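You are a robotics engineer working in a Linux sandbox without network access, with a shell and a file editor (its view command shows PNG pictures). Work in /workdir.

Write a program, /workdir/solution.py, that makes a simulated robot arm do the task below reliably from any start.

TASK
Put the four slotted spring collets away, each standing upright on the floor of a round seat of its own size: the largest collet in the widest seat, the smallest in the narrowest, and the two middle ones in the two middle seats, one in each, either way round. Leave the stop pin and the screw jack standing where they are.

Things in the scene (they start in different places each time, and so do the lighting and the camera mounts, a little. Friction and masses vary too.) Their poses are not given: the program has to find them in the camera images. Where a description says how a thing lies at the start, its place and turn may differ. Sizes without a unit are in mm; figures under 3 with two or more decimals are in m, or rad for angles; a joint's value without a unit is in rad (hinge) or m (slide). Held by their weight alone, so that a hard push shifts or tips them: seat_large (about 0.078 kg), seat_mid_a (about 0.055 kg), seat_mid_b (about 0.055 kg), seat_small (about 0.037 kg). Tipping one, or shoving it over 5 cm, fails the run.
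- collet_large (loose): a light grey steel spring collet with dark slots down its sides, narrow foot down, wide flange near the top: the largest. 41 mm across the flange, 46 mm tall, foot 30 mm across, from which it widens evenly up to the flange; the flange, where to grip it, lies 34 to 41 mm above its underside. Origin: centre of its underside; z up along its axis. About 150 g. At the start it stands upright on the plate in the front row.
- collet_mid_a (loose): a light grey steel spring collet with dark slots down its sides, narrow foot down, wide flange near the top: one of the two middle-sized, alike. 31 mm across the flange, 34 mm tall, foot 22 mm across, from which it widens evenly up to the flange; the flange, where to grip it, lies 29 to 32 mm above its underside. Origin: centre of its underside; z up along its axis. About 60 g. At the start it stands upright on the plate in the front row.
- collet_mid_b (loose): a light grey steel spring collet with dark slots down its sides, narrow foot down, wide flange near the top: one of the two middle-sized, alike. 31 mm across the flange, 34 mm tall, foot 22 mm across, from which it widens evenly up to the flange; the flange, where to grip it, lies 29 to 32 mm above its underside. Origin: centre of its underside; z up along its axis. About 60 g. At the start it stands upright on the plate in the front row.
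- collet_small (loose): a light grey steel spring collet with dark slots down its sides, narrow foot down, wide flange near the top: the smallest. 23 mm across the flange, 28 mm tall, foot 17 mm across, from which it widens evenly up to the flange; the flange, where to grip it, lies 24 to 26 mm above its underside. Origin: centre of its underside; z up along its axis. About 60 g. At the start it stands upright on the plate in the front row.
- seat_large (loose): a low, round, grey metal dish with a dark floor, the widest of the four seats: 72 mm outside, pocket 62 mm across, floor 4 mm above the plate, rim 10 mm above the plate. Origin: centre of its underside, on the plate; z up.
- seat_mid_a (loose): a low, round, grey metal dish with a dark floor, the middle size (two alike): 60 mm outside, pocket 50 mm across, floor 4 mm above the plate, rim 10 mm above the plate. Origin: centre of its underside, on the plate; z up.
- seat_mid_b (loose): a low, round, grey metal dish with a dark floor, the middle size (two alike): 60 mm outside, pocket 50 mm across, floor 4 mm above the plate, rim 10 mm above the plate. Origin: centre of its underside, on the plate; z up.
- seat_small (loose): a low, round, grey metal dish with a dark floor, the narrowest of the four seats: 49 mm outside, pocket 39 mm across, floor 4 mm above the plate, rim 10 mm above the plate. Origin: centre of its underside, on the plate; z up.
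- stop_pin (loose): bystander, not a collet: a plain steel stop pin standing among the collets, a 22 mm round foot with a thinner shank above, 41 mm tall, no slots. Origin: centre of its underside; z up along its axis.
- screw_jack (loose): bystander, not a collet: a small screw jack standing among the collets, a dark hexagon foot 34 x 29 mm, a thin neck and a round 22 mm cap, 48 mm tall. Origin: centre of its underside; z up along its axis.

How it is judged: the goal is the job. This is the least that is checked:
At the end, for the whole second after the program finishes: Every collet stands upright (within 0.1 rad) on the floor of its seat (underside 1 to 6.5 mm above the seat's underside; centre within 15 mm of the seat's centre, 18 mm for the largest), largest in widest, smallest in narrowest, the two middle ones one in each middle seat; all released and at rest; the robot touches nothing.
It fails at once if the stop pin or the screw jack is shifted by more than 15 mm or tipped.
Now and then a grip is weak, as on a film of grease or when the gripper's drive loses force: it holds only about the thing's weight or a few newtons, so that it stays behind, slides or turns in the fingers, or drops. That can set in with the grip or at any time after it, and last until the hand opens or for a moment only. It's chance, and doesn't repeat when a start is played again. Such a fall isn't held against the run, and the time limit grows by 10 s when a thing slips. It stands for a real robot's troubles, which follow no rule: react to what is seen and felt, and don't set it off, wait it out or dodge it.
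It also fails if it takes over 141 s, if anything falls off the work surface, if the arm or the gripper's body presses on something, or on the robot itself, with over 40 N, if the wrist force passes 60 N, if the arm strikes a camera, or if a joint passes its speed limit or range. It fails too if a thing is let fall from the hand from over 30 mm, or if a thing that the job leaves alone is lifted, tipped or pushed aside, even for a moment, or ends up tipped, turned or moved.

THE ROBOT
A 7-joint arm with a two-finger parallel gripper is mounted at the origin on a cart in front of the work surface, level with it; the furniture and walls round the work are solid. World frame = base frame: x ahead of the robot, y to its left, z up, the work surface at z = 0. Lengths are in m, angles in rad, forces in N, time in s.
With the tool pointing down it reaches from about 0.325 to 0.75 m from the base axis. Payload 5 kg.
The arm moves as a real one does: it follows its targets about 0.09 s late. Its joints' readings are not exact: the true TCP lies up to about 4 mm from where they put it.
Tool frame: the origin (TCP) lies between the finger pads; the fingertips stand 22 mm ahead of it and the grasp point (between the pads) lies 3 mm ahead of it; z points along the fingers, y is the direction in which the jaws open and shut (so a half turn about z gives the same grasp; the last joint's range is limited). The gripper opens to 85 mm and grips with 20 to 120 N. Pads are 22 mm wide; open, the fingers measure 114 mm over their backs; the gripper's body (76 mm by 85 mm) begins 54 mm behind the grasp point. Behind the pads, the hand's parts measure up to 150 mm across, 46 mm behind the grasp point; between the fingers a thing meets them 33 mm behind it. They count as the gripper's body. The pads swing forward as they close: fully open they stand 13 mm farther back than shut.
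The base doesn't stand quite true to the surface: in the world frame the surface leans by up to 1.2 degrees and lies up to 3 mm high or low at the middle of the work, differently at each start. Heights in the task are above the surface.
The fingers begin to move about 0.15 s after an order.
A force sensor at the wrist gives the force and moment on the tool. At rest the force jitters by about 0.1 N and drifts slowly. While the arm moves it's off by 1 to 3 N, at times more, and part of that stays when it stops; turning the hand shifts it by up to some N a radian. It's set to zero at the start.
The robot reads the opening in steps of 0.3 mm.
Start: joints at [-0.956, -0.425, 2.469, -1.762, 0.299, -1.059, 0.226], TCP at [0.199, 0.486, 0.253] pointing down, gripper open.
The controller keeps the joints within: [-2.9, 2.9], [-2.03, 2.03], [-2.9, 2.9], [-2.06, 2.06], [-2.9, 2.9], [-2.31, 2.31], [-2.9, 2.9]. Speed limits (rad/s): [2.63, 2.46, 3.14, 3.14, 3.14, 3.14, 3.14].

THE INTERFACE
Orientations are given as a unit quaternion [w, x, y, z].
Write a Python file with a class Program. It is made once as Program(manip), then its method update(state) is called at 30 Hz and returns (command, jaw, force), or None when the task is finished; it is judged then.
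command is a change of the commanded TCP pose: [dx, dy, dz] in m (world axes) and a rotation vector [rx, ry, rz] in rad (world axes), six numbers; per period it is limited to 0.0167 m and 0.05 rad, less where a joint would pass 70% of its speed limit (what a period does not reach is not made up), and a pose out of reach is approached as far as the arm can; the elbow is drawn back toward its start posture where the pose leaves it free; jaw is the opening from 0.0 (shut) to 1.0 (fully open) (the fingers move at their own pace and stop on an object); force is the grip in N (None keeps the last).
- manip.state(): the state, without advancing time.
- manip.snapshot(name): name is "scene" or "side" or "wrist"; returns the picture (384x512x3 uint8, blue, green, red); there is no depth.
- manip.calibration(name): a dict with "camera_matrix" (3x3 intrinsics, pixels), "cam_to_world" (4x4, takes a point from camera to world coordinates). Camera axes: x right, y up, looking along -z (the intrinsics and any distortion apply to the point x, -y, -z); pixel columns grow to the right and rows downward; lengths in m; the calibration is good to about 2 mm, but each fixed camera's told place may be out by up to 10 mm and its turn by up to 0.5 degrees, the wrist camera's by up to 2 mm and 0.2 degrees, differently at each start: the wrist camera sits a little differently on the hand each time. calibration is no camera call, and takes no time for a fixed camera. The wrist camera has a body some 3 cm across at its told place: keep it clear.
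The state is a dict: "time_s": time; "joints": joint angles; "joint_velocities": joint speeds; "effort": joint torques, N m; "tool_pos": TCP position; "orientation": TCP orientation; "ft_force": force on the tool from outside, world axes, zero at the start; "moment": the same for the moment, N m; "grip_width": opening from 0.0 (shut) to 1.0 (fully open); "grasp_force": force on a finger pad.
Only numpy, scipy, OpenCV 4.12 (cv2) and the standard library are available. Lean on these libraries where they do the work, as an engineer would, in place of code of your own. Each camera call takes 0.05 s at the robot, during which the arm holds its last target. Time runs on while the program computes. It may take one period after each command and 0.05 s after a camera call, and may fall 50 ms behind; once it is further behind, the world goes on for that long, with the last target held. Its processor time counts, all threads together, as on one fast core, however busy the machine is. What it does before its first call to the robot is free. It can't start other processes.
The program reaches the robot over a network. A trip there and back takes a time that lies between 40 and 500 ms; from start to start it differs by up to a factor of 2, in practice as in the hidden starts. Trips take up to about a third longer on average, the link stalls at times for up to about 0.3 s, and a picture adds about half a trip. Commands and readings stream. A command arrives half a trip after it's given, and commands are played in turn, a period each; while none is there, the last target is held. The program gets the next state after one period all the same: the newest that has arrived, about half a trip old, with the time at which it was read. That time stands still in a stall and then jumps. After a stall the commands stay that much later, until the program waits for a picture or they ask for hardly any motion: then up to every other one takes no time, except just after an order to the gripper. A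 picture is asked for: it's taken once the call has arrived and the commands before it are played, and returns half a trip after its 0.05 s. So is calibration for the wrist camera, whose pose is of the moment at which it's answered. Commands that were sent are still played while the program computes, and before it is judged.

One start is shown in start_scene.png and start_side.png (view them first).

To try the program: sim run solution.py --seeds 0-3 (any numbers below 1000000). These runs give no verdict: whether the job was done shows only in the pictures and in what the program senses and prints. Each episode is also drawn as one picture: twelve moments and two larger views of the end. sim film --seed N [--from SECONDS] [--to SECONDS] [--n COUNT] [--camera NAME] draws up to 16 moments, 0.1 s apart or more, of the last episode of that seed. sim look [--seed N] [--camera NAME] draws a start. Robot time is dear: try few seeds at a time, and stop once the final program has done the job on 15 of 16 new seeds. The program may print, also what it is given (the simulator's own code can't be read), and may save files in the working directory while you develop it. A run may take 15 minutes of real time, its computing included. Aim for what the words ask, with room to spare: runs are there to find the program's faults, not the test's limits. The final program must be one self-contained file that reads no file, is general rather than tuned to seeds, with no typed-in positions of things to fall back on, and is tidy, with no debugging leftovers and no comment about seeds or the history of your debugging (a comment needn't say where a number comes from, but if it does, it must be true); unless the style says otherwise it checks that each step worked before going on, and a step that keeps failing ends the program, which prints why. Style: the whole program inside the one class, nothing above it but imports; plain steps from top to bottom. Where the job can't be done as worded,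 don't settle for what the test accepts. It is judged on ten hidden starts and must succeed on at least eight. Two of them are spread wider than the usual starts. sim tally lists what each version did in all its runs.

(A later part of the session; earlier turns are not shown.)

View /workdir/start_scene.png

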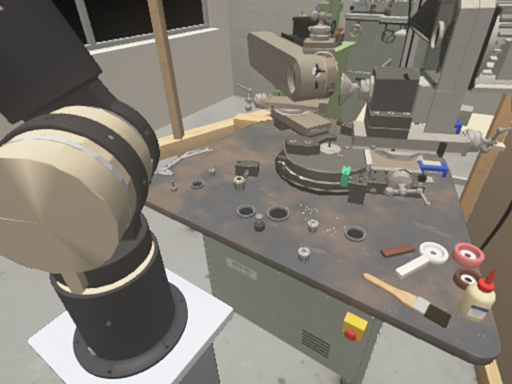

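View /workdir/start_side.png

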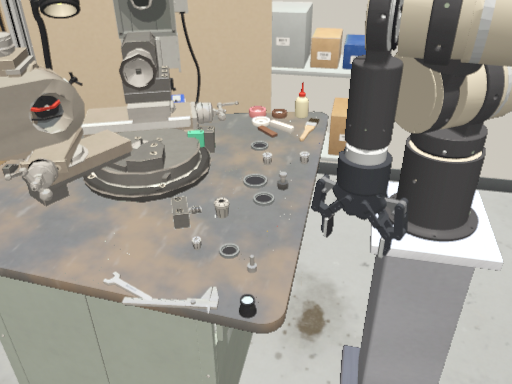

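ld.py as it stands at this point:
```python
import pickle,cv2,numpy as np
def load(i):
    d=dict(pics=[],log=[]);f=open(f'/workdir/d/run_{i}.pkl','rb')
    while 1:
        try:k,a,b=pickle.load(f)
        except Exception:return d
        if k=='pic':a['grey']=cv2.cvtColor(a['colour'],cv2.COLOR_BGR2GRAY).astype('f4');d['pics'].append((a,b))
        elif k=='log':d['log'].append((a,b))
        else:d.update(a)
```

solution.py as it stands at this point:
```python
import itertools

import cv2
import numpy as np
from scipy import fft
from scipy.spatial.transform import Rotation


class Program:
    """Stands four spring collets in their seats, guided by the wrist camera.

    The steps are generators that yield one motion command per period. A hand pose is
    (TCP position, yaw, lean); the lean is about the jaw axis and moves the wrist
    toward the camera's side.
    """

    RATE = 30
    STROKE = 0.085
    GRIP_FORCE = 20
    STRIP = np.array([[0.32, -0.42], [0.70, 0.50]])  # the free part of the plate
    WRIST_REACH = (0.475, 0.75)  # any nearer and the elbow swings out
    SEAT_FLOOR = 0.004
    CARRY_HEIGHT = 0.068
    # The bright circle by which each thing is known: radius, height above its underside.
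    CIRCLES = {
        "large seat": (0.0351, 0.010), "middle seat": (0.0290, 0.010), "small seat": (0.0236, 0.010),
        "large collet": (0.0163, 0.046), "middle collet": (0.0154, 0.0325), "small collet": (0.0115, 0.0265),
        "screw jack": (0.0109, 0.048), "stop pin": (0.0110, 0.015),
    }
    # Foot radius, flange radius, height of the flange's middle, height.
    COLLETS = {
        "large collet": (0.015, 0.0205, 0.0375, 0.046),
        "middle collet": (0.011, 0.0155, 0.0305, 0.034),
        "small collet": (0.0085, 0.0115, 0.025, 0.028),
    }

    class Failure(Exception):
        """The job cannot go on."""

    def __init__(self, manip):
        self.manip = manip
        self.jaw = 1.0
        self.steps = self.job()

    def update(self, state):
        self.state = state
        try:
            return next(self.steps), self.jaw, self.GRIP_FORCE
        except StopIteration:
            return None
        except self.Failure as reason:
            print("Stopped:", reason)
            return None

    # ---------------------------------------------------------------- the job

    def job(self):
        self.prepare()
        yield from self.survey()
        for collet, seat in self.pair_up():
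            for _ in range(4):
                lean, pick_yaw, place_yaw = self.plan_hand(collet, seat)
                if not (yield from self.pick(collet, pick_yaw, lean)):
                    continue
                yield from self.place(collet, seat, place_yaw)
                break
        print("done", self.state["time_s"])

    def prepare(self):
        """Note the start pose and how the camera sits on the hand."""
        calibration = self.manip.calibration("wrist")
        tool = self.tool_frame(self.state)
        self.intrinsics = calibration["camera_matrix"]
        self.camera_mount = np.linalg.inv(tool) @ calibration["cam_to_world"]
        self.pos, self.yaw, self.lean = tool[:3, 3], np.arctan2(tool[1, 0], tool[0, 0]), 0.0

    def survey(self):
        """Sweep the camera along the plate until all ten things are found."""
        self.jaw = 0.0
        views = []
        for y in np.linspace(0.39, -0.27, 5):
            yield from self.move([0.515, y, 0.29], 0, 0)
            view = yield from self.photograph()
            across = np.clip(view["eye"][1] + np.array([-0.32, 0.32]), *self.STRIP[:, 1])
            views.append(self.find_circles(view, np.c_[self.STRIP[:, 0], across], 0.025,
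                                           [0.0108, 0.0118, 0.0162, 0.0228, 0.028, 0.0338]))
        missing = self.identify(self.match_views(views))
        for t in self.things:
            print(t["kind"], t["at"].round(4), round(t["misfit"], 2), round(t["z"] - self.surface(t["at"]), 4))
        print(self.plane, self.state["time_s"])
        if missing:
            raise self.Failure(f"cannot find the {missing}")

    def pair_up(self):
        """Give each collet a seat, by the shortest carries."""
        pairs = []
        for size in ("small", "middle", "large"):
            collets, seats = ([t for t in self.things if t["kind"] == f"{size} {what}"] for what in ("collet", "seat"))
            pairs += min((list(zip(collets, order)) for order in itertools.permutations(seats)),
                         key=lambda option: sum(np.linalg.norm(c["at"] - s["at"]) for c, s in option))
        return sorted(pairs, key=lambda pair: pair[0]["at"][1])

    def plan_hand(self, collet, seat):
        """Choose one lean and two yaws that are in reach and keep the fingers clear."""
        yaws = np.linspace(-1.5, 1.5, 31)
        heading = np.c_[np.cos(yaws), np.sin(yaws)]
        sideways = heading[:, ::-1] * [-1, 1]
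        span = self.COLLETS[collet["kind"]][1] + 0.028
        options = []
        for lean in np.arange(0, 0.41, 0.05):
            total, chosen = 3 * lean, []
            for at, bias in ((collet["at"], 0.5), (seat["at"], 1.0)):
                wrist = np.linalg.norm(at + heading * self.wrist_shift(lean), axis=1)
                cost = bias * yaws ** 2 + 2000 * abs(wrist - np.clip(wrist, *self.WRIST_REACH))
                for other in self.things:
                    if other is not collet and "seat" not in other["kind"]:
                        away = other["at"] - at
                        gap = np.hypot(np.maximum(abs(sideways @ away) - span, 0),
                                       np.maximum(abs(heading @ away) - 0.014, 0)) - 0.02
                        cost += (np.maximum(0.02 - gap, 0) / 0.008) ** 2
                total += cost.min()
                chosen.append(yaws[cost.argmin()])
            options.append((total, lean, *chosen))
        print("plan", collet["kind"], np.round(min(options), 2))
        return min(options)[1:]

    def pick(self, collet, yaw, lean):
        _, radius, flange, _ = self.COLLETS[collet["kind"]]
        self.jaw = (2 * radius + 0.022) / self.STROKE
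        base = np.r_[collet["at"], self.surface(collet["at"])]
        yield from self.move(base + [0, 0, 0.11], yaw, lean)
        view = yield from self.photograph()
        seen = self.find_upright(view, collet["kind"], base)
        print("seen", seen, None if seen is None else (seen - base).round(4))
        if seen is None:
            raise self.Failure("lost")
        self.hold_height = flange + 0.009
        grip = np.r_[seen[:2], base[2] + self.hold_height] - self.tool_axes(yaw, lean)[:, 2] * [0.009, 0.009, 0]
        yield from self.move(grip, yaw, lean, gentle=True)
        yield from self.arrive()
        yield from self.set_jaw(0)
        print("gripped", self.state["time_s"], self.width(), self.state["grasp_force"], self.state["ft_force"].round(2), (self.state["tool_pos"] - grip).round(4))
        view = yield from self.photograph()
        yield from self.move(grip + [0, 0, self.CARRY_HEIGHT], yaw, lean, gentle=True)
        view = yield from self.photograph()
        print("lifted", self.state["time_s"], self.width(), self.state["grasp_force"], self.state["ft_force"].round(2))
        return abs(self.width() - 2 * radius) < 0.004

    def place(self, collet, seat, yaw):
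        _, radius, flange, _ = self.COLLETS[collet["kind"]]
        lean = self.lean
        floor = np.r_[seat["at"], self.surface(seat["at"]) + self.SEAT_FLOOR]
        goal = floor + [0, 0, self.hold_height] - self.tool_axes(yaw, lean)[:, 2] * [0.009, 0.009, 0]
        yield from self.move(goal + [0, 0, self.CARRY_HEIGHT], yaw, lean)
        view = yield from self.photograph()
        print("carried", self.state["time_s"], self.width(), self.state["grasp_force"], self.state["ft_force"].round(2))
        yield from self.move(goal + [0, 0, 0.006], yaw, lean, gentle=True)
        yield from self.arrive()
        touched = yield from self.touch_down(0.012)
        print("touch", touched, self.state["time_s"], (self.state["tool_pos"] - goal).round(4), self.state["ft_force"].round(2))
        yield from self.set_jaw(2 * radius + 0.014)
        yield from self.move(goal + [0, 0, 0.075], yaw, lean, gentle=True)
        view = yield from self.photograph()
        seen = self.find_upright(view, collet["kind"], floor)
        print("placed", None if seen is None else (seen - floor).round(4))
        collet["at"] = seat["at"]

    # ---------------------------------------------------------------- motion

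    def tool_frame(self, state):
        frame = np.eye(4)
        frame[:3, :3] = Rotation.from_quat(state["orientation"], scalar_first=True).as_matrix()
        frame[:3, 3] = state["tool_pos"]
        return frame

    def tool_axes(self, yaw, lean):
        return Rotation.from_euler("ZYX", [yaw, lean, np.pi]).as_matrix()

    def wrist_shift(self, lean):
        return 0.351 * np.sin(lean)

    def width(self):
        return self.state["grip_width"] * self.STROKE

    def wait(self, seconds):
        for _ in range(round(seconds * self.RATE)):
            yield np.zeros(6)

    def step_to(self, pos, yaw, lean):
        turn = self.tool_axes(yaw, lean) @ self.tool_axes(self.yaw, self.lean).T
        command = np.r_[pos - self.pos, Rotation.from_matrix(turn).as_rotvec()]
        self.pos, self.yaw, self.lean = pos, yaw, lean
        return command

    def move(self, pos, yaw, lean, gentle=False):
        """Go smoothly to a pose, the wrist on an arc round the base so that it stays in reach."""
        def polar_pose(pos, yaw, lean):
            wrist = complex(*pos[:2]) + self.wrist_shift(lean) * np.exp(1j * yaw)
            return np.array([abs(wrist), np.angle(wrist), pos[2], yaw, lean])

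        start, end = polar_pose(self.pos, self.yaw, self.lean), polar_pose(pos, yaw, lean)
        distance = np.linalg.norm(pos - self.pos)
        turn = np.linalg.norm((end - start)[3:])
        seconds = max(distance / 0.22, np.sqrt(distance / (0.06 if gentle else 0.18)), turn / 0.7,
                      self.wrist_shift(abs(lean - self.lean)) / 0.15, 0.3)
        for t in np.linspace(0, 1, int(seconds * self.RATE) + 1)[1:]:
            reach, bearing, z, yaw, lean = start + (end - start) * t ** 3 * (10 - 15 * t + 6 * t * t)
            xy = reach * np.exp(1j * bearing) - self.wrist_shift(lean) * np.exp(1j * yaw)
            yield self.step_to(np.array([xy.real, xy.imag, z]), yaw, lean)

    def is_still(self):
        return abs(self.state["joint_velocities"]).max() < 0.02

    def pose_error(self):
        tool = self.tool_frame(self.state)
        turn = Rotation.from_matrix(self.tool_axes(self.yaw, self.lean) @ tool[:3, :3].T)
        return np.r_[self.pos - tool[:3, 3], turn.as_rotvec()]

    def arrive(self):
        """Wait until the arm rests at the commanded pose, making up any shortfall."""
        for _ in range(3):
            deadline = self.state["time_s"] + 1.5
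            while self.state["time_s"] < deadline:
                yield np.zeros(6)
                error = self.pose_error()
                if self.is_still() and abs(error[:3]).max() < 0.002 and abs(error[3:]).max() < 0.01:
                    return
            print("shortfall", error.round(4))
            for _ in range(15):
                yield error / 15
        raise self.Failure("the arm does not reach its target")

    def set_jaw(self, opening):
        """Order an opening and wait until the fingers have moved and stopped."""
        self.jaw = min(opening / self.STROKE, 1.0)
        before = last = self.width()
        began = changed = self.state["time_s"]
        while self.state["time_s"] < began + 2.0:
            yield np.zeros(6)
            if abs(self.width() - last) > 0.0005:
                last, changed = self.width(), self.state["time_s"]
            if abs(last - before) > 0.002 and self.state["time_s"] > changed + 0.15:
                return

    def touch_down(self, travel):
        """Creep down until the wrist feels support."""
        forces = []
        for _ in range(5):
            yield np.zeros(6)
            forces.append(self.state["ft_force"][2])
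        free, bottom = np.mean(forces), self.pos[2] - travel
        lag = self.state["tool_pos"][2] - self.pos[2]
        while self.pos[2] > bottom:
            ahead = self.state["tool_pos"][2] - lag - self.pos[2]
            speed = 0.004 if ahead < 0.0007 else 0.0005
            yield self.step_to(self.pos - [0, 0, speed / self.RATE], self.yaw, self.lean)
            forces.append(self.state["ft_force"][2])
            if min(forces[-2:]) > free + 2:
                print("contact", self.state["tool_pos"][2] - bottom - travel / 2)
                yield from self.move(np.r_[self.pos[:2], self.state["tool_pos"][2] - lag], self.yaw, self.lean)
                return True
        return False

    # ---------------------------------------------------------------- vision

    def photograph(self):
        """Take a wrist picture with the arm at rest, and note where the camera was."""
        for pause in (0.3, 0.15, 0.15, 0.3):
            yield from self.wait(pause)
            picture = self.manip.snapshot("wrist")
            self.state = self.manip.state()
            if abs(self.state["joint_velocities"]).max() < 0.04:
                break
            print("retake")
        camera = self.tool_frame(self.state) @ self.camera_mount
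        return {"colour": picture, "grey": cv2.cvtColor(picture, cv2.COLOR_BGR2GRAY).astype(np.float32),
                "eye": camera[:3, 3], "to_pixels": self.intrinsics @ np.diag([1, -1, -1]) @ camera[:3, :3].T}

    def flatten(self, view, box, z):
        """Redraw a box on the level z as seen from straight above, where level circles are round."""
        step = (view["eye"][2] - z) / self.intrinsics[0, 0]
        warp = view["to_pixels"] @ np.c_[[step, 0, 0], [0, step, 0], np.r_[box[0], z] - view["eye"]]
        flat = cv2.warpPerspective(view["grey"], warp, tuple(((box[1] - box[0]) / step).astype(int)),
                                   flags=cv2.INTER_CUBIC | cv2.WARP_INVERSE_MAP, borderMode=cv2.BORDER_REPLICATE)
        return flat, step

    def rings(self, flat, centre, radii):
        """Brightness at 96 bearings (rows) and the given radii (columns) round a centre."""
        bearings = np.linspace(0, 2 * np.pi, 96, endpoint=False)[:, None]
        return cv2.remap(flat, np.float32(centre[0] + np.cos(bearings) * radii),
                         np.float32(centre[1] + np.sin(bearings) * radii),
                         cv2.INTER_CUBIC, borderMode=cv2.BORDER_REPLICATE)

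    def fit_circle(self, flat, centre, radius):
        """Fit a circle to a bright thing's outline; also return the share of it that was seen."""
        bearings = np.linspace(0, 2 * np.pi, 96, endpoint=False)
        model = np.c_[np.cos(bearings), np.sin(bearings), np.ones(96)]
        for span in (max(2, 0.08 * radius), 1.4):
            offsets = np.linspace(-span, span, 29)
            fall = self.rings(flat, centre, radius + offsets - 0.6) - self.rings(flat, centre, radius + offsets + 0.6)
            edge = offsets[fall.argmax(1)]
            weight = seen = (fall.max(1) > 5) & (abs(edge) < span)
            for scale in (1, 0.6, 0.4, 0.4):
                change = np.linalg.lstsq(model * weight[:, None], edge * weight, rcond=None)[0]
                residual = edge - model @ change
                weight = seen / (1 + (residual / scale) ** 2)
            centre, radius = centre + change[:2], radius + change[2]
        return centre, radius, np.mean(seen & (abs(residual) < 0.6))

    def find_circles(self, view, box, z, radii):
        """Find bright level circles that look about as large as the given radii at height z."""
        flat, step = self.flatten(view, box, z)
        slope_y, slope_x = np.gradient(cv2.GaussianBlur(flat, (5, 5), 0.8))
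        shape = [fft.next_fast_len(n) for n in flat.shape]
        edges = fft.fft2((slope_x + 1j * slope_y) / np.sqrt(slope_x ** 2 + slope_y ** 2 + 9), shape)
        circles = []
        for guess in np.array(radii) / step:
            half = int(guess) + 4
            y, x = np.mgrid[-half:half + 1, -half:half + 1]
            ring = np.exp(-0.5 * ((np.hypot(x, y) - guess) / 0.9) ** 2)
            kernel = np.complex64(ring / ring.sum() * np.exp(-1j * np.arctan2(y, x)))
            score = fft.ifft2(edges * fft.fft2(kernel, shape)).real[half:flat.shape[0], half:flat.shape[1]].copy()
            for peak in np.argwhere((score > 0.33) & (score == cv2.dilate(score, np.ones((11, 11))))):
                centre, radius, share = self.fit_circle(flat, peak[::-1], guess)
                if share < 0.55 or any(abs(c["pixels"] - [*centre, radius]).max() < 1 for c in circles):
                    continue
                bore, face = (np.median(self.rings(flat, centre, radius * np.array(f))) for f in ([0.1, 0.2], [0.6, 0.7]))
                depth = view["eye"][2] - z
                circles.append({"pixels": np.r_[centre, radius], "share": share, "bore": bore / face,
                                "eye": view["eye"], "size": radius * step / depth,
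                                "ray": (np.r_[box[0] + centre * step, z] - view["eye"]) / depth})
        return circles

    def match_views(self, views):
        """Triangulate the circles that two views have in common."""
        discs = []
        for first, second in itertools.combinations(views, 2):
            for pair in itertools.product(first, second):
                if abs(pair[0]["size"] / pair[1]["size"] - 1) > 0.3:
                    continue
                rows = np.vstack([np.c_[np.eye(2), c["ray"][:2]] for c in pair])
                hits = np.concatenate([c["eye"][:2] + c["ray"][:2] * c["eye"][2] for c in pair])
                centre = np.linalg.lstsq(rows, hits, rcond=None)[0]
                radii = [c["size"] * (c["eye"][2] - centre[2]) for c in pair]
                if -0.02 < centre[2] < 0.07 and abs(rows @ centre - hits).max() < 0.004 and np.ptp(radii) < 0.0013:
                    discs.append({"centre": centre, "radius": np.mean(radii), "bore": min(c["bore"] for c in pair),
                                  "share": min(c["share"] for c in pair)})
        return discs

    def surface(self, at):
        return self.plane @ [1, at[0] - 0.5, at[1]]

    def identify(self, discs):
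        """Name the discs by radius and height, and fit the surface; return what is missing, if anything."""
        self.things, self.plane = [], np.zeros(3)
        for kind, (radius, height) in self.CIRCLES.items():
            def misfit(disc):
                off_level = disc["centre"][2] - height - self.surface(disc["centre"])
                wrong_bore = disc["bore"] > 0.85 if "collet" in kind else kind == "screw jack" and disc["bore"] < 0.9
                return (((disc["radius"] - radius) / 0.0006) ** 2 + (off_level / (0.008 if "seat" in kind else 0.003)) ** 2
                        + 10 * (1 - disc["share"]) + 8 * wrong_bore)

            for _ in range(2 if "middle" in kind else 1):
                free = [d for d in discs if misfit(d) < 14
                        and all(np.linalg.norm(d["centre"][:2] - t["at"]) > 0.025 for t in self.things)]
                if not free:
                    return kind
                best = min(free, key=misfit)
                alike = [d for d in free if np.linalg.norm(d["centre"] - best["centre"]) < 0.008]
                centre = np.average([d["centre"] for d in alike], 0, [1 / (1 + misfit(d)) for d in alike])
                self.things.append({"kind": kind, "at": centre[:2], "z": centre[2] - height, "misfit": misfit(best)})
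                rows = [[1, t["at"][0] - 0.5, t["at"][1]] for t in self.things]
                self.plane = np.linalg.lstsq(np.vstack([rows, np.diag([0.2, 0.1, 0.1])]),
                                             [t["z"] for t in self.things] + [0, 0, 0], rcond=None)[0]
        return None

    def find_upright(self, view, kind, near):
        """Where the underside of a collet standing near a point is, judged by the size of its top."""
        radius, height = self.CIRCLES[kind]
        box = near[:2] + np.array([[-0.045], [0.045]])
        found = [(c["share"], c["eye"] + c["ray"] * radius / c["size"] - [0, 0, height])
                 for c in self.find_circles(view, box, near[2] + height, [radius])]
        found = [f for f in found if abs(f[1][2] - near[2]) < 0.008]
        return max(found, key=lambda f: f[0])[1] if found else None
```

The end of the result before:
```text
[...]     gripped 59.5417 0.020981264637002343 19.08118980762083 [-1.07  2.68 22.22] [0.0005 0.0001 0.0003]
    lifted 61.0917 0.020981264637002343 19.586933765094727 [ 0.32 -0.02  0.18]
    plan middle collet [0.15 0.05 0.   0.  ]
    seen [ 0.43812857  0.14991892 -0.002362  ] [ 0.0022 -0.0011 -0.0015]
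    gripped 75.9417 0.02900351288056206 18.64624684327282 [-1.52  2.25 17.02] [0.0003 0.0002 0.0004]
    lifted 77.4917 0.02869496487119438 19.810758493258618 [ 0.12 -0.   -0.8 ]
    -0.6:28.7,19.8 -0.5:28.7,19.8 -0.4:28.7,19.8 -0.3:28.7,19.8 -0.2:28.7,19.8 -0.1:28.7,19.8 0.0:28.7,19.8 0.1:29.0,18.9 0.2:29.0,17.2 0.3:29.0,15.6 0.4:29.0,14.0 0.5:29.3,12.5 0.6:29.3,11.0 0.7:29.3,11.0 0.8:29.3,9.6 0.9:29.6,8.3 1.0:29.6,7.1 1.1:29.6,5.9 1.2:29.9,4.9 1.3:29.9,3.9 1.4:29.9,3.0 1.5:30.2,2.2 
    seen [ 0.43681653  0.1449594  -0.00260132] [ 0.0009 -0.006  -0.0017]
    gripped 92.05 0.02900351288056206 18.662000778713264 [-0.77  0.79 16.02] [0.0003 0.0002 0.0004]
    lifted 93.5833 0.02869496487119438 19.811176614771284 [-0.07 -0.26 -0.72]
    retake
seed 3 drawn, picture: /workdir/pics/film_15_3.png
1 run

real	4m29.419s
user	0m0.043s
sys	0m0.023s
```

```bash
cd /workdir; python3 - <<'E'
from ld import *
d=load('20380');print(len(d['pics']))
idx=[10,11,12,18,19,20,26,27,28,31,32,33]
ims=[d['pics'][min(i,len(d['pics'])-1)][0]['colour'] for i in idx]
cv2.imwrite('s0.png',np.vstack([np.hstack(ims[i:i+3]) for i in range(0,12,3)]))
E
```

View /workdir/s0.png

```text
34
```

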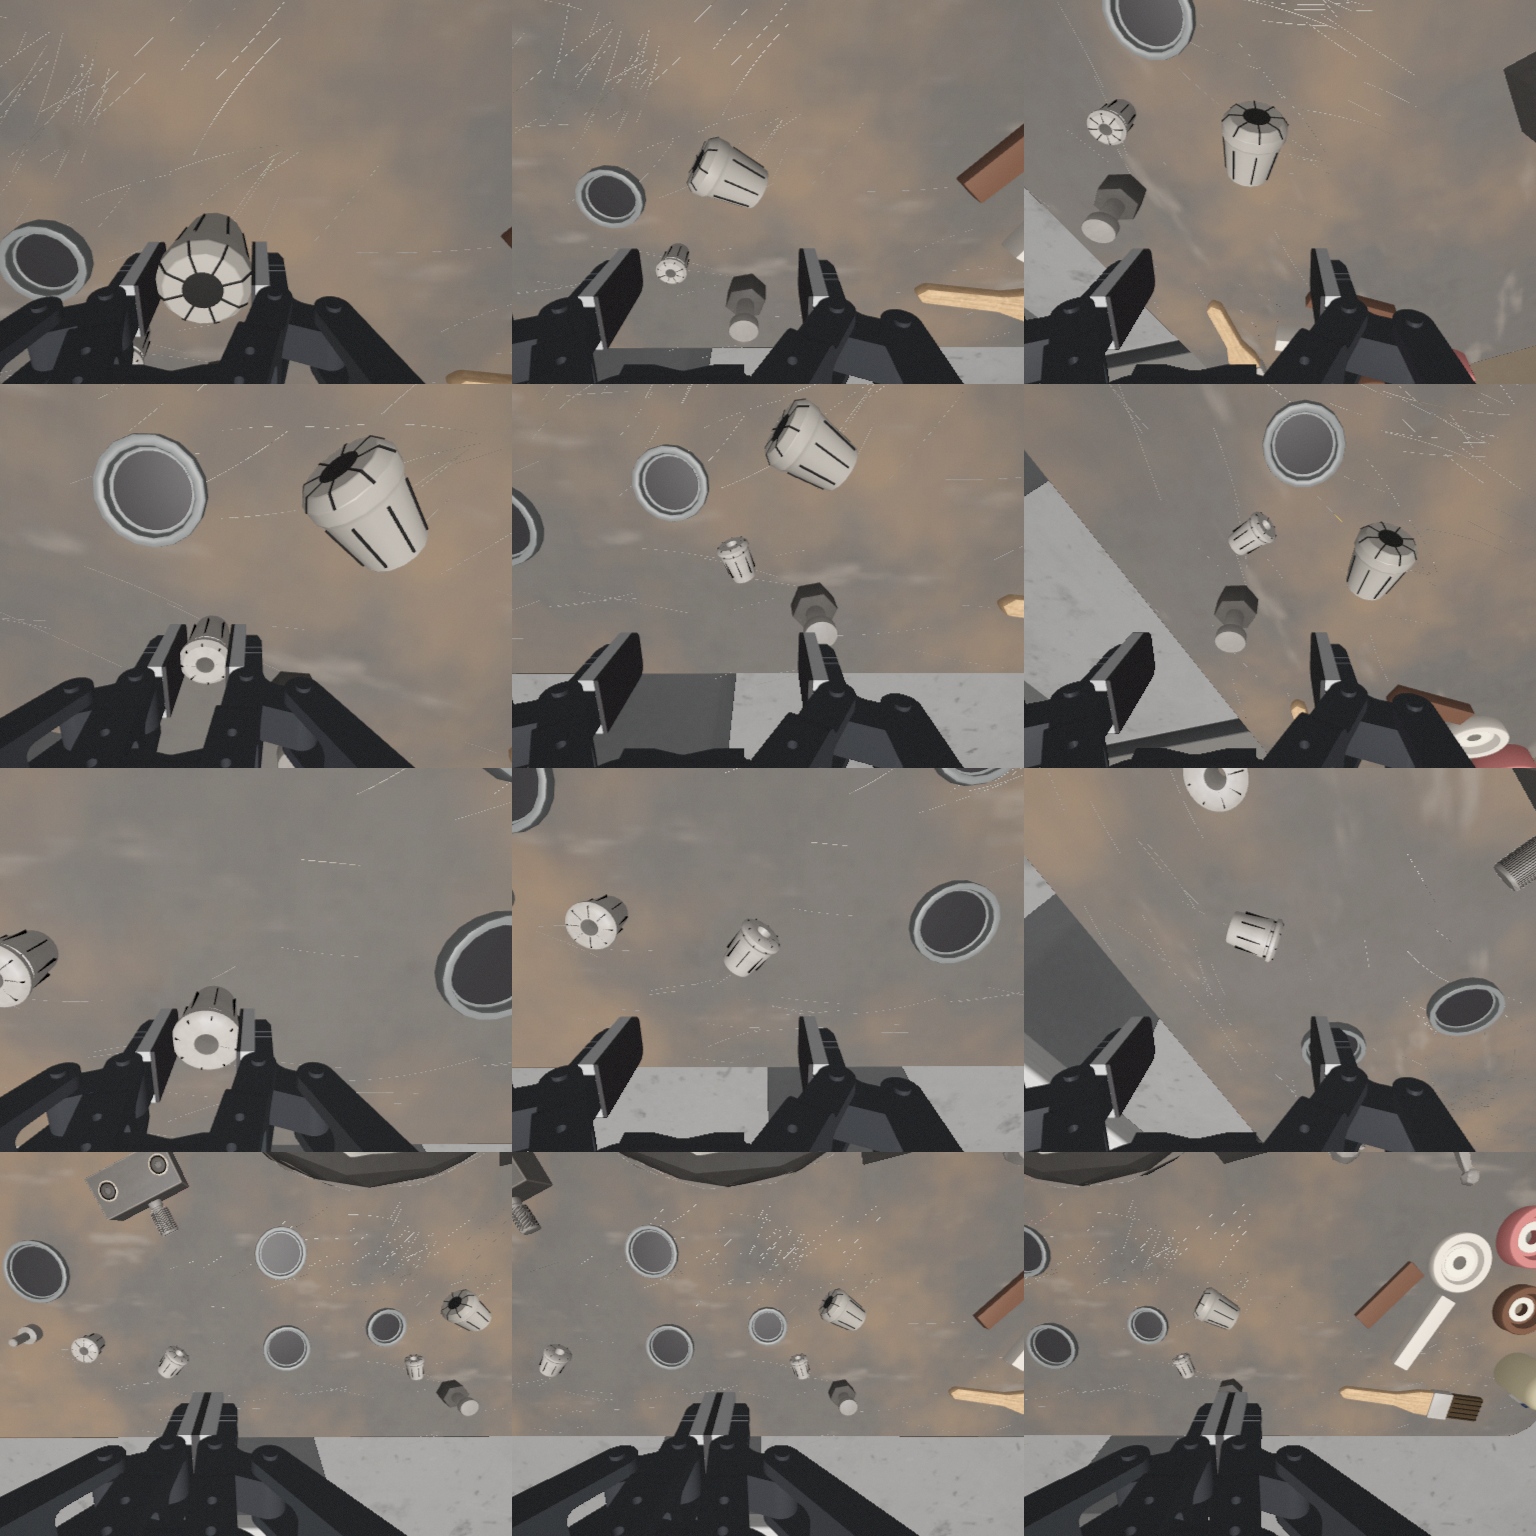

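```bash
cd /workdir; python3 - <<'E'
s=open('solution.py').read()
a=s.index("    def job(self):");b=s.index("    def prepare(self):")
s=s[:a]+'''    def job(self):
        self.prepare()
        yield from self.survey()
        for collet, seat in self.pair_up():
            yield from self.put_away(collet, seat)
        print("done", self.state["time_s"])

    def put_away(self, collet, seat):
        """Look at a collet and do what it needs next, until it is seen standing in its seat."""
        for _ in range(9):
            lean, pick_yaw, place_yaw = self.plan_hand(collet, seat)
            if collet["at"] is seat["at"]:
                pick_yaw, lean = self.yaw, self.lean
            view = yield from self.look_at(collet, pick_yaw, lean)
            base = self.find_upright(view, collet, 0.07)
            print("look", self.state["time_s"], None if base is None else (base - self.on_surface(collet["at"])).round(4))
            if base is None:
                lying = self.find_lying(view, collet)
                if lying is None:
                    yield from self.search(collet)
                else:
                    yield from self.stand_up(collet, *lying)
                continue
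            moved = np.linalg.norm(base[:2] - collet["at"])
            collet["at"] = base[:2]
            if np.linalg.norm(base[:2] - seat["at"]) < 0.008:
                print(f"The {collet['kind']} stands in its seat.")
                return
            if moved < 0.012 and (yield from self.pick(collet, base)):
                yield from self.place(collet, seat, place_yaw)
        raise self.Failure(f"the {collet['kind']} is still not in its seat after repeated tries")

'''+s[b:]
a=s.index("    def survey(self):");b=s.index("    def pair_up(self):")
s=s[:a]+'''    def survey(self):
        """Sweep the camera along the plate until all ten things are found."""
        self.jaw = 0.0
        self.stations, circles = [], []
        for x, z, row in ((0.515, 0.29, np.linspace(0.39, -0.27, 5)), (0.49, 0.23, np.linspace(-0.30, 0.42, 7))):
            for y in row:
                yield from self.move(np.array([x, y, z]), 0, 0)
                view = yield from self.photograph()
                self.stations.append((self.pos, view))
                circles.append(self.find_circles(view, self.strip_in(view), 0.025,
                                                 [0.0108, 0.0118, 0.0162, 0.0228, 0.028, 0.0338]))
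            missing = self.identify(self.match_views(circles))
            print(self.plane.round(4), self.state["time_s"], missing, [(t["at"].round(3).tolist(), round(float(t["misfit"]), 1)) for t in self.things])
            if not missing:
                return
        raise self.Failure(f"cannot find the {missing}")

'''+s[b:]
a=s.index("    def pick(self, collet");b=s.index("    # ---------------------------------------------------------------- motion")
s=s[:a]+'''    def look_at(self, collet, yaw, lean):
        """Hover over a collet with the fingers open wide enough for it, and take a picture."""
        self.jaw = (2 * self.COLLETS[collet["kind"]][1] + 0.022) / self.STROKE
        yield from self.move(self.on_surface(collet["at"]) + [0, 0, 0.11], yaw, lean)
        return (yield from self.photograph())

    def holding_pos(self, collet, base, yaw, lean):
        """The TCP position for a collet with its underside at base and its flange between the pads."""
        return base + [0, 0, self.COLLETS[collet["kind"]][2]] - self.FLANGE_AHEAD * self.tool_axes(yaw, lean)[:, 2]

    def holds(self, collet):
        return abs(self.width() - 2 * self.COLLETS[collet["kind"]][1]) < 0.006

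    def carry(self, collet, pos, yaw, gentle):
        """Move with a collet in the hand, keeping track of it for as long as it is there."""
        for command in self.move(pos, yaw, self.lean, gentle):
            yield command
            if self.holds(collet):
                collet["at"] = self.state["tool_pos"][:2]

    def pick(self, collet, base):
        """Grip a standing collet by its flange and lift it; return whether it came along."""
        grip = self.holding_pos(collet, base, self.yaw, self.lean)
        yield from self.move(grip, self.yaw, self.lean, gentle=True)
        yield from self.arrive()
        yield from self.set_jaw(0)
        print("gripped", self.state["time_s"], round(self.width(), 4), round(self.state["grasp_force"], 1), self.state["ft_force"].round(1))
        if not self.holds(collet):
            yield from self.set_jaw(self.width() + 0.02)
        yield from self.carry(collet, grip + [0, 0, self.CARRY_HEIGHT], self.yaw, gentle=True)
        if not self.holds(collet):
            print(f"The {collet['kind']} did not come up with the hand.")
        return self.holds(collet)

    def place(self, collet, seat, yaw):
        """Carry the held collet to its seat and set it down, unless it is lost on the way."""
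        _, radius, flange, height = self.COLLETS[collet["kind"]]
        base = self.on_surface(seat["at"])
        goal = self.holding_pos(collet, base + [0, 0, self.SEAT_FLOOR], yaw, self.lean)
        yield from self.carry(collet, goal + [0, 0, self.CARRY_HEIGHT], yaw, gentle=False)
        view = yield from self.photograph()
        if self.holds(collet):
            seen = self.find_upright(view, seat, 0.02)
            print("seat", None if seen is None else (seen - base).round(4), round(self.state["grasp_force"], 1))
            if seen is not None:
                seat["at"] = seen[:2]
                goal = self.holding_pos(collet, seen + [0, 0, self.SEAT_FLOOR], yaw, self.lean)
            # Stop while the fingertips would still clear the collet if it had just dropped.
            yield from self.carry(collet, goal + [0, 0, height - flange + 0.017], yaw, gentle=True)
            yield from self.arrive()
        if not self.holds(collet):
            print(f"The {collet['kind']} slipped out of the hand.", self.state["time_s"], collet["at"])
            yield from self.move(goal + [0, 0, self.CARRY_HEIGHT], yaw, self.lean)
            return
        # An eased grip lets the collet give way in the pads when it meets the floor.
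        self.jaw = (self.width() + (0.0006 if self.state["grasp_force"] > 15 else -0.0003)) / self.STROKE
        touched = yield from self.touch_down(goal)
        print("touch", touched, self.state["time_s"], (self.state["tool_pos"] - goal).round(4), self.state["ft_force"].round(1), round(self.state["grasp_force"], 1))
        yield from self.set_jaw(2 * radius + 0.014)
        yield from self.move(self.pos + [0, 0, 0.06], yaw, self.lean, gentle=True)
        collet["at"] = seat["at"]

    def search(self, collet):
        raise self.Failure("search")
        yield

    def stand_up(self, collet, flange, bearing):
        raise self.Failure("lying")
        yield

'''+s[b:]
a=s.index("    def touch_down(self");b=s.index("    # ---------------------------------------------------------------- vision")
s=s[:a]+'''    def touch_down(self, goal):
        """Lower the hand to about goal, creeping at the end until the wrist feels support."""
        free, lag = self.state["ft_force"][2], self.state["tool_pos"][2] - self.pos[2]
        yield from self.move(goal + [0, 0, 0.004], self.yaw, self.lean, gentle=True)
        while self.pos[2] > goal[2] - 0.004:
            # Readings come late, so the command may only run a little ahead of them.
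            reached = self.state["tool_pos"][2] - lag
            if self.state["ft_force"][2] > free + 3.5 and reached - self.pos[2] < 0.002:
                yield self.step_to(np.r_[self.pos[:2], reached], self.yaw, self.lean)
                return True
            speed = 0.005 if reached - self.pos[2] < 0.001 else 0.0007
            yield self.step_to(self.pos - [0, 0, speed / self.RATE], self.yaw, self.lean)
        return False

'''+s[b:]
a=s.index("    def find_upright(self")
s=s[:a]+'''    def on_surface(self, at):
        return np.r_[at, self.surface(at)]

    def strip_in(self, view):
        """The part of the strip that a survey picture covers."""
        return np.c_[self.STRIP[:, 0], np.clip(view["eye"][1] + np.array([-0.32, 0.32]), *self.STRIP[:, 1])]

    def is_another(self, at, thing):
        """Whether a different collet or a bystander stands at this place."""
        return any(np.linalg.norm(at - t["at"]) < 0.02 for t in self.things
                   if t is not thing and "seat" not in t["kind"])

    def find_upright(self, view, thing, within):
        """The underside of a thing that stands near its last known place, judged by its circle's size."""
        radius, height = self.CIRCLES[thing["kind"]]
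        near = self.on_surface(thing["at"])
        box = near[:2] + (within + radius) * np.array([[-1], [1]])
        best, best_share = None, 0.7 if "collet" in thing["kind"] else 0.6
        for circle in self.find_circles(view, box, near[2] + height, [radius]):
            base = circle["eye"] + circle["ray"] * radius / circle["size"] - [0, 0, height]
            if (circle["share"] > best_share and -0.009 < base[2] - near[2] < 0.013
                    and ("seat" in thing["kind"] or not self.is_another(base[:2], thing))):
                best, best_share = base, circle["share"]
        return best

    def draw_lying(self, kind, bearing, sight, step):
        """Draw a collet lying with its top toward a bearing, lit from above, its flange in the middle."""
        foot, radius, flange, height = self.COLLETS[kind]
        corners = np.array([[0, 0], [foot, 0], [radius, flange - 0.002], [radius, (flange + height) / 2],
                            [0.8 * radius, height], [0, height]]) - [0, flange]
        turn = Rotation.from_euler("ZY", [bearing, np.pi / 2 - np.arctan2(radius - foot, flange)])
        half = int((flange + foot) / step)
        picture = np.full((2 * half + 1, 2 * half + 1), 125, np.uint8)
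        around = np.linspace(0, 2 * np.pi, 25)
        radial = turn.apply(np.c_[np.cos(around), np.sin(around), 0 * around])
        rings = [r * radial + turn.apply([0, 0, z]) for r, z in corners]
        for low, high in zip(rings, rings[1:]):
            facets = np.stack([low[:-1], low[1:], high[1:], high[:-1]], 1)
            normals = np.cross(facets[:, 2] - facets[:, 0], facets[:, 3] - facets[:, 1])
            normals /= np.linalg.norm(normals, axis=1)[:, None]
            pixels = (facets[..., :2] + facets[..., 2:] * sight[:2]) / step + half
            for facet, normal in zip(pixels, normals):
                if normal @ sight < 0:
                    cv2.fillConvexPoly(picture, np.int32(16 * facet), 90 + 100 * max(normal[2], 0), shift=4)
        return picture.astype(np.float32)

    def find_lying(self, view, collet):
        """The middle of the flange and the bearing of the top of a collet lying near its last known place."""
        flange = self.on_surface(collet["at"]) + [0, 0, self.COLLETS[collet["kind"]][1]]
        for within, bearings in ((0.12, np.linspace(-np.pi, np.pi, 16, endpoint=False)), (0.06, np.linspace(-0.3, 0.3, 13))):
            ...
'''
s=s[:s.index("        flange = self.on_surface(collet[\"at\"]) + [0, 0, self.COLLETS")]+'''        kind = collet["kind"]
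        flange, bearing = self.on_surface(collet["at"]) + [0, 0, self.COLLETS[kind][1]], 0
        for within, turns in ((0.12, np.arange(-8, 8) * np.pi / 8), (0.062, np.linspace(-0.3, 0.3, 13))):
            box = flange[:2] + within * np.array([[-1], [1]])
            flat, step = self.flatten(view, box, flange[2])
            flat = cv2.morphologyEx(flat, cv2.MORPH_CLOSE, np.ones((4, 4)), anchor=(1, 1)) if False else cv2.morphologyEx(flat, cv2.MORPH_CLOSE, np.ones((3, 3)))
            sight = (flange - view["eye"]) / (view["eye"][2] - flange[2])
            matches = []
            for turn in turns:
                drawing = self.draw_lying(kind, bearing + turn, sight, step)
                _, score, _, corner = cv2.minMaxLoc(cv2.matchTemplate(flat, drawing, cv2.TM_CCOEFF_NORMED))
                at = box[0] + (np.array(corner) + len(drawing) // 2) * step
                matches.append((score, bearing + turn, at))
            score, bearing, at = max(matches, key=lambda match: match[0])
            print(np.round([m[0] for m in matches], 2))
            flange = np.r_[at, flange[2]]
        return (flange, bearing) if score > 0.5 else None
'''
s=s.replace("CARRY_HEIGHT = 0.068","CARRY_HEIGHT = 0.068\n    FLANGE_AHEAD = 0.009  # of the TCP, in a grip")
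open('solution.py','w').write(s)
E
cat > t2.py <<'E'
from ld import *
from solution import Program
import time
np.set_printoptions(precision=3,suppress=True,linewidth=200)
d=load('20380');P=Program(None);P.intrinsics=d['K'];P.plane=d['plane'];P.things=d['things']
for i,k in ((11,'large'),(12,'large'),(19,'small'),(20,'small'),(27,'middle'),(28,'middle'),(5,'large'),(13,'small'),(21,'middle')):
    c=[t for t in P.things if t['kind']==k+' collet'][0];v=d['pics'][i][0];t=time.process_time()
    print(i,k,P.find_upright(v,c,.07),P.find_lying(v,c),time.process_time()-t)
E
python3 t2.py
```

```text
[0.51 0.57 0.68 0.72 0.68 0.63 0.63 0.55 0.52 0.61 0.76 0.79 0.64 0.54 0.51 0.52]
[0.8  0.81 0.83 0.83 0.82 0.81 0.8  0.78 0.75 0.73 0.72 0.7  0.68]
11 large None (array([ 0.513, -0.203,  0.013]), np.float64(1.0280972450961725)) 0.37119071299999984
[0.58 0.61 0.72 0.73 0.62 0.58 0.59 0.55 0.52 0.59 0.73 0.75 0.61 0.54 0.57 0.61]
[0.77 0.79 0.8  0.8  0.79 0.77 0.76 0.74 0.73 0.71 0.69 0.67 0.65]
12 large None (array([ 0.513, -0.205,  0.013]), np.float64(1.0280972450961725)) 0.3755806540000002
[0.75 0.79 0.74 0.61 0.58 0.51 0.5  0.61 0.71 0.78 0.65 0.54 0.53 0.52 0.54 0.64]
[0.76 0.75 0.76 0.77 0.77 0.78 0.78 0.78 0.79 0.8  0.79 0.79 0.78]
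19 small None (array([ 0.422, -0.174,  0.005]), np.float64(-2.598893571891069)) 0.38528929499999975
[0.78 0.7  0.61 0.5  0.5  0.47 0.49 0.6  0.71 0.76 0.64 0.57 0.57 0.62 0.65 0.71]
[0.75 0.76 0.77 0.78 0.79 0.79 0.78 0.77 0.76 0.75 0.74 0.72 0.71]
20 small None (array([ 0.42 , -0.167,  0.005]), np.float64(-3.191592653589793)) 0.4088673439999999
[0.75 0.65 0.6  0.62 0.65 0.76 0.85 0.81 0.71 0.62 0.61 0.67 0.72 0.82 0.82 0.81]
[0.79 0.8  0.81 0.82 0.84 0.85 0.86 0.87 0.88 0.88 0.88 0.87 0.85]
27 middle None (array([0.449, 0.132, 0.015]), np.float64(-0.6353981633974484)) 0.32007633700000016
[0.64 0.56 0.55 0.58 0.65 0.76 0.9  0.86 0.73 0.63 0.64 0.7  0.73 0.79 0.82 0.76]
[0.79 0.81 0.83 0.85 0.86 0.88 0.9  0.91 0.92 0.93 0.92 0.91 0.9 ]
28 middle None (array([0.448, 0.134, 0.015]), np.float64(-0.6353981633974484)) 0.29750585099999993
[0.28 0.27 0.29 0.28 0.26 0.25 0.3  0.31 0.3  0.29 0.29 0.3  0.31 0.29 0.3  0.29]
[0.3  0.3  0.31 0.31 0.31 0.31 0.31 0.31 0.31 0.31 0.31 0.31 0.3 ]
5 large [ 0.502 -0.223 -0.006] None 0.3350952009999997
[0.6  0.55 0.55 0.58 0.6  0.59 0.6  0.62 0.61 0.61 0.61 0.62 0.65 0.65 0.62 0.61]
[0.63 0.63 0.63 0.64 0.64 0.64 0.65 0.65 0.65 0.65 0.65 0.65 0.65]
13 small [ 0.432 -0.17  -0.005] (array([ 0.425, -0.16 ,  0.005]), np.float64(1.8207963267948966)) 0.3889326510000002
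[0.6  0.6  0.6  0.64 0.66 0.65 0.64 0.66 0.64 0.65 0.66 0.67 0.66 0.65 0.65 0.62]
[0.66 0.67 0.66 0.67 0.67 0.67 0.67 0.67 0.67 0.67 0.67 0.67 0.67]
21 middle [ 0.438  0.15  -0.002] (array([0.44 , 0.164, 0.015]), np.float64(1.2280972450961725)) 0.32646973000000035
```

```bash
cd /workdir; cat > t3.py <<'E'
from ld import *
from solution import Program
d=load('20380');P=Program(None);P.intrinsics=d['K'];P.plane=d['plane'];P.things=d['things']
cols=[]
for i,k,f,b in ((11,'large',(.513,-.203,.013),1.15),(12,'large',(.513,-.203,.013),1.15),(19,'small',(.438,-.167,.005),.35),(20,'small',(.438,-.167,.005),.35),(27,'middle',(.449,.132,.015),-.63),(28,'middle',(.449,.132,.015),-.63)):
    v=d['pics'][i][0];f=np.array(f);sight=(f-v['eye'])/(v['eye'][2]-f[2])
    step=(v['eye'][2]-f[2])/d['K'][0,0];dr=P.draw_lying(k+' collet',b,sight,step);h=len(dr)//2*step
    fl,_=P.flatten(v,f[:2]+np.array([[-h],[h+1.5*step]]),f[2])
    cols.append(np.vstack([cv2.resize(x,(320,320),interpolation=cv2.INTER_NEAREST) for x in (fl,cv2.morphologyEx(fl, cv2.MORPH_CLOSE, np.ones((3, 3))),dr)]))
cv2.imwrite('z.png',np.hstack(cols).clip(0,255).astype('u1'))
E
python3 t3.py
```

View /workdir/z.png

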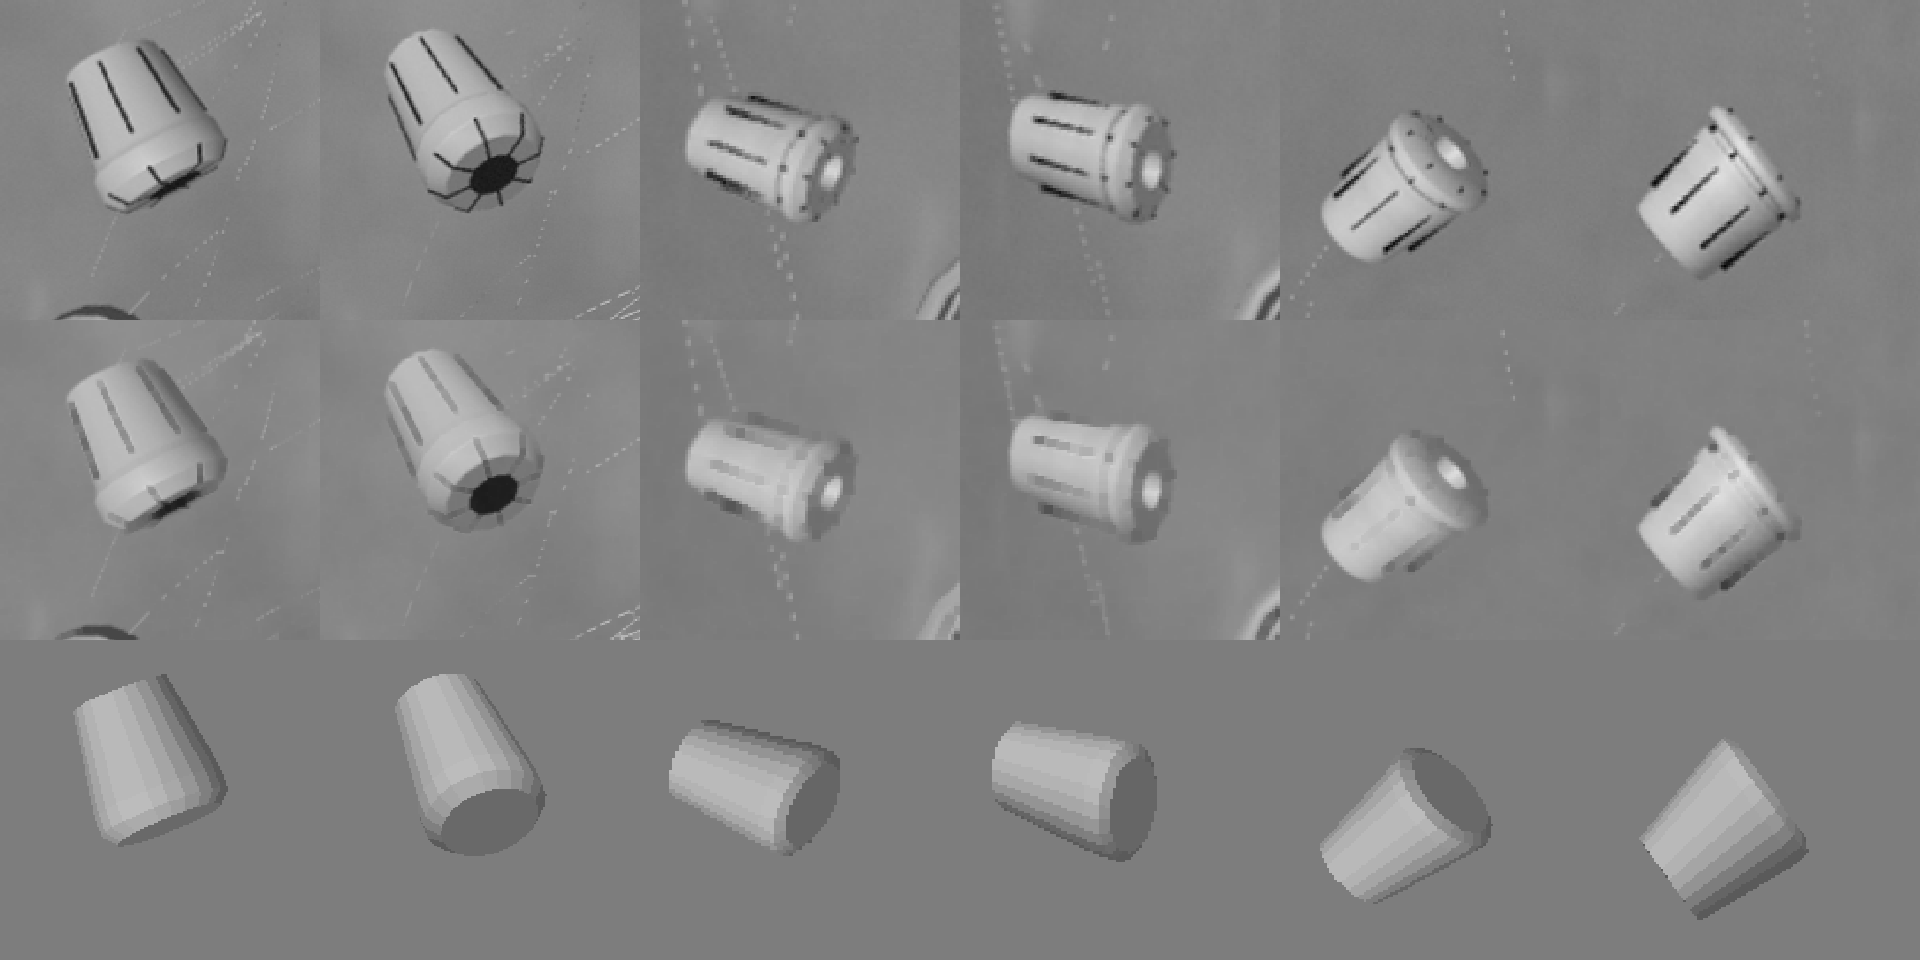

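```bash
cd /workdir; python3 - <<'E'
s=open('solution.py').read()
a=s.index("    def draw_lying(self")
s=s[:a]+'''    def draw_lying(self, kind, bearing, sight, step):
        """Draw how much a collet lying with its top toward a bearing outshines the plate, flange in the middle."""
        foot, radius, flange, height = self.COLLETS[kind]
        top = height - flange
        outline = [(0, -flange), (foot, -flange), (0.88 * radius, -0.42 * top), (radius, -0.42 * top),
                   (radius, 0.42 * top), (0.84 * radius, top), (0, top)]
        turn = Rotation.from_euler("ZY", [bearing, np.pi / 2 - np.arctan2(radius - foot, flange)])
        around = np.linspace(0, 2 * np.pi, 25)
        rings = np.array([turn.apply(np.c_[r * np.cos(around), r * np.sin(around), np.full(25, z)]) for r, z in outline])
        facets = np.stack([rings[:-1, :-1], rings[:-1, 1:], rings[1:, 1:], rings[1:, :-1]], 2).reshape(-1, 4, 3)
        normals = np.cross(facets[:, 2] - facets[:, 0], facets[:, 3] - facets[:, 1])
        normals /= np.linalg.norm(normals, axis=1)[:, None]
        facing = -normals @ sight / np.linalg.norm(sight)
        shades = np.maximum(facing + normals[:, 2].clip(0) - 0.5, 0)
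        half = int((flange + foot) / step)
        pixels = (facets[..., :2] + facets[..., 2:] * sight[:2]) / step + half
        drawing = np.zeros((2 * half + 1, 2 * half + 1), np.float32)
        for i in np.argsort(-facets.mean(1) @ sight):
            if facing[i] > 0:
                cv2.fillConvexPoly(drawing, np.int32(16 * pixels[i]), shades[i], shift=4)
        return drawing

    def find_lying(self, view, collet):
        """The middle of the flange and the bearing of the top of a collet lying near its last known place."""
        kind = collet["kind"]
        flange, bearing = self.on_surface(collet["at"]) + [0, 0, self.COLLETS[kind][1]], 0
        for within, turns in ((0.11, np.arange(16) * np.pi / 8),
                              (0.09, np.add.outer([0, np.pi], np.linspace(-0.24, 0.24, 7)).ravel())):
            box = flange[:2] + within * np.array([[-1], [1]])
            flat, step = self.flatten(view, box, flange[2])
            flat = cv2.morphologyEx(flat, cv2.MORPH_CLOSE, np.ones((5, 5)))  # fills the slots
            flat = np.maximum(flat - np.median(flat), 0)
            sight = (flange - view["eye"]) / (view["eye"][2] - flange[2])
            matches = []
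            for turn in turns:
                drawing = self.draw_lying(kind, bearing + turn, sight, step)
                _, score, _, corner = cv2.minMaxLoc(cv2.matchTemplate(flat, drawing, cv2.TM_CCOEFF_NORMED))
                matches.append((score, bearing + turn, box[0] + (np.array(corner) + len(drawing) // 2) * step))
            score, bearing, at = max(matches, key=lambda match: match[0])
            print(np.round([m[0] for m in matches], 2))
            flange = np.r_[at, flange[2]]
        return (flange, bearing) if score > 0.5 else None
'''
open('solution.py','w').write(s)
E
python3 t2.py
```

```text
[0.61 0.74 0.89 0.92 0.81 0.7  0.63 0.62 0.64 0.73 0.83 0.89 0.86 0.77 0.68 0.61]
[0.94 0.94 0.94 0.93 0.91 0.89 0.87 0.86 0.88 0.88 0.88 0.88 0.88 0.87]
11 large None (array([ 0.512, -0.203,  0.013]), np.float64(1.0180972450961725)) 0.2694244589999999
[0.7  0.76 0.87 0.89 0.8  0.73 0.72 0.75 0.77 0.81 0.84 0.85 0.82 0.78 0.74 0.69]
[0.94 0.95 0.94 0.92 0.89 0.87 0.85 0.87 0.87 0.87 0.87 0.87 0.86 0.85]
12 large None (array([ 0.512, -0.206,  0.013]), np.float64(1.0180972450961725)) 0.31526102899999997
[0.8  0.85 0.86 0.82 0.74 0.68 0.65 0.73 0.85 0.88 0.86 0.84 0.78 0.71 0.7  0.71]
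[0.87 0.87 0.87 0.88 0.89 0.89 0.89 0.84 0.85 0.86 0.85 0.84 0.85 0.86]
19 small None (array([ 0.421, -0.174,  0.005]), np.float64(3.6942917352885174)) 0.13567365600000025
[0.82 0.85 0.76 0.8  0.82 0.84 0.73 0.81 0.9  0.86 0.8  0.67 0.65 0.63 0.62 0.72]
[0.86 0.88 0.89 0.89 0.89 0.88 0.87 0.76 0.78 0.8  0.82 0.83 0.84 0.85]
20 small None (array([ 0.42 , -0.17 ,  0.005]), np.float64(3.141592653589793)) 0.16139501000000012
[0.79 0.68 0.67 0.72 0.78 0.87 0.89 0.87 0.8  0.7  0.67 0.66 0.73 0.85 0.93 0.89]
[0.88 0.89 0.91 0.92 0.94 0.94 0.93 0.9  0.9  0.89 0.88 0.88 0.87 0.87]
27 middle None (array([0.448, 0.132, 0.015]), np.float64(5.657787143782138)) 0.15471501299999968
[0.8  0.68 0.63 0.71 0.81 0.9  0.92 0.84 0.74 0.66 0.64 0.65 0.75 0.86 0.96 0.93]
[0.9  0.92 0.94 0.96 0.97 0.97 0.96 0.91 0.91 0.91 0.91 0.9  0.89 0.87]
28 middle None (array([0.447, 0.133, 0.015]), np.float64(5.657787143782138)) 0.14067306400000001
[0.6  0.62 0.64 0.65 0.65 0.64 0.61 0.59 0.59 0.6  0.62 0.64 0.63 0.62 0.61 0.6 ]
[0.65 0.65 0.65 0.65 0.65 0.65 0.65 0.64 0.64 0.64 0.64 0.64 0.64 0.63]
5 large [ 0.502 -0.223 -0.006] (array([ 0.495, -0.207,  0.013]), np.float64(1.4107963267948966)) 0.311800952
[0.66 0.66 0.68 0.72 0.73 0.72 0.71 0.69 0.69 0.69 0.7  0.71 0.72 0.71 0.7  0.68]
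[0.72 0.72 0.73 0.73 0.73 0.72 0.72 0.71 0.71 0.71 0.71 0.72 0.71 0.71]
13 small [ 0.432 -0.17  -0.005] (array([ 0.424, -0.16 ,  0.005]), np.float64(1.5707963267948966)) 0.1225679620000002
[0.72 0.73 0.74 0.74 0.74 0.73 0.72 0.71 0.72 0.72 0.73 0.74 0.75 0.74 0.72 0.72]
[0.74 0.75 0.75 0.75 0.75 0.75 0.75 0.74 0.74 0.74 0.74 0.74 0.74 0.74]
21 middle [ 0.438  0.15  -0.002] (array([0.435, 0.136, 0.015]), np.float64(4.87238898038469)) 0.12179696700000031
```

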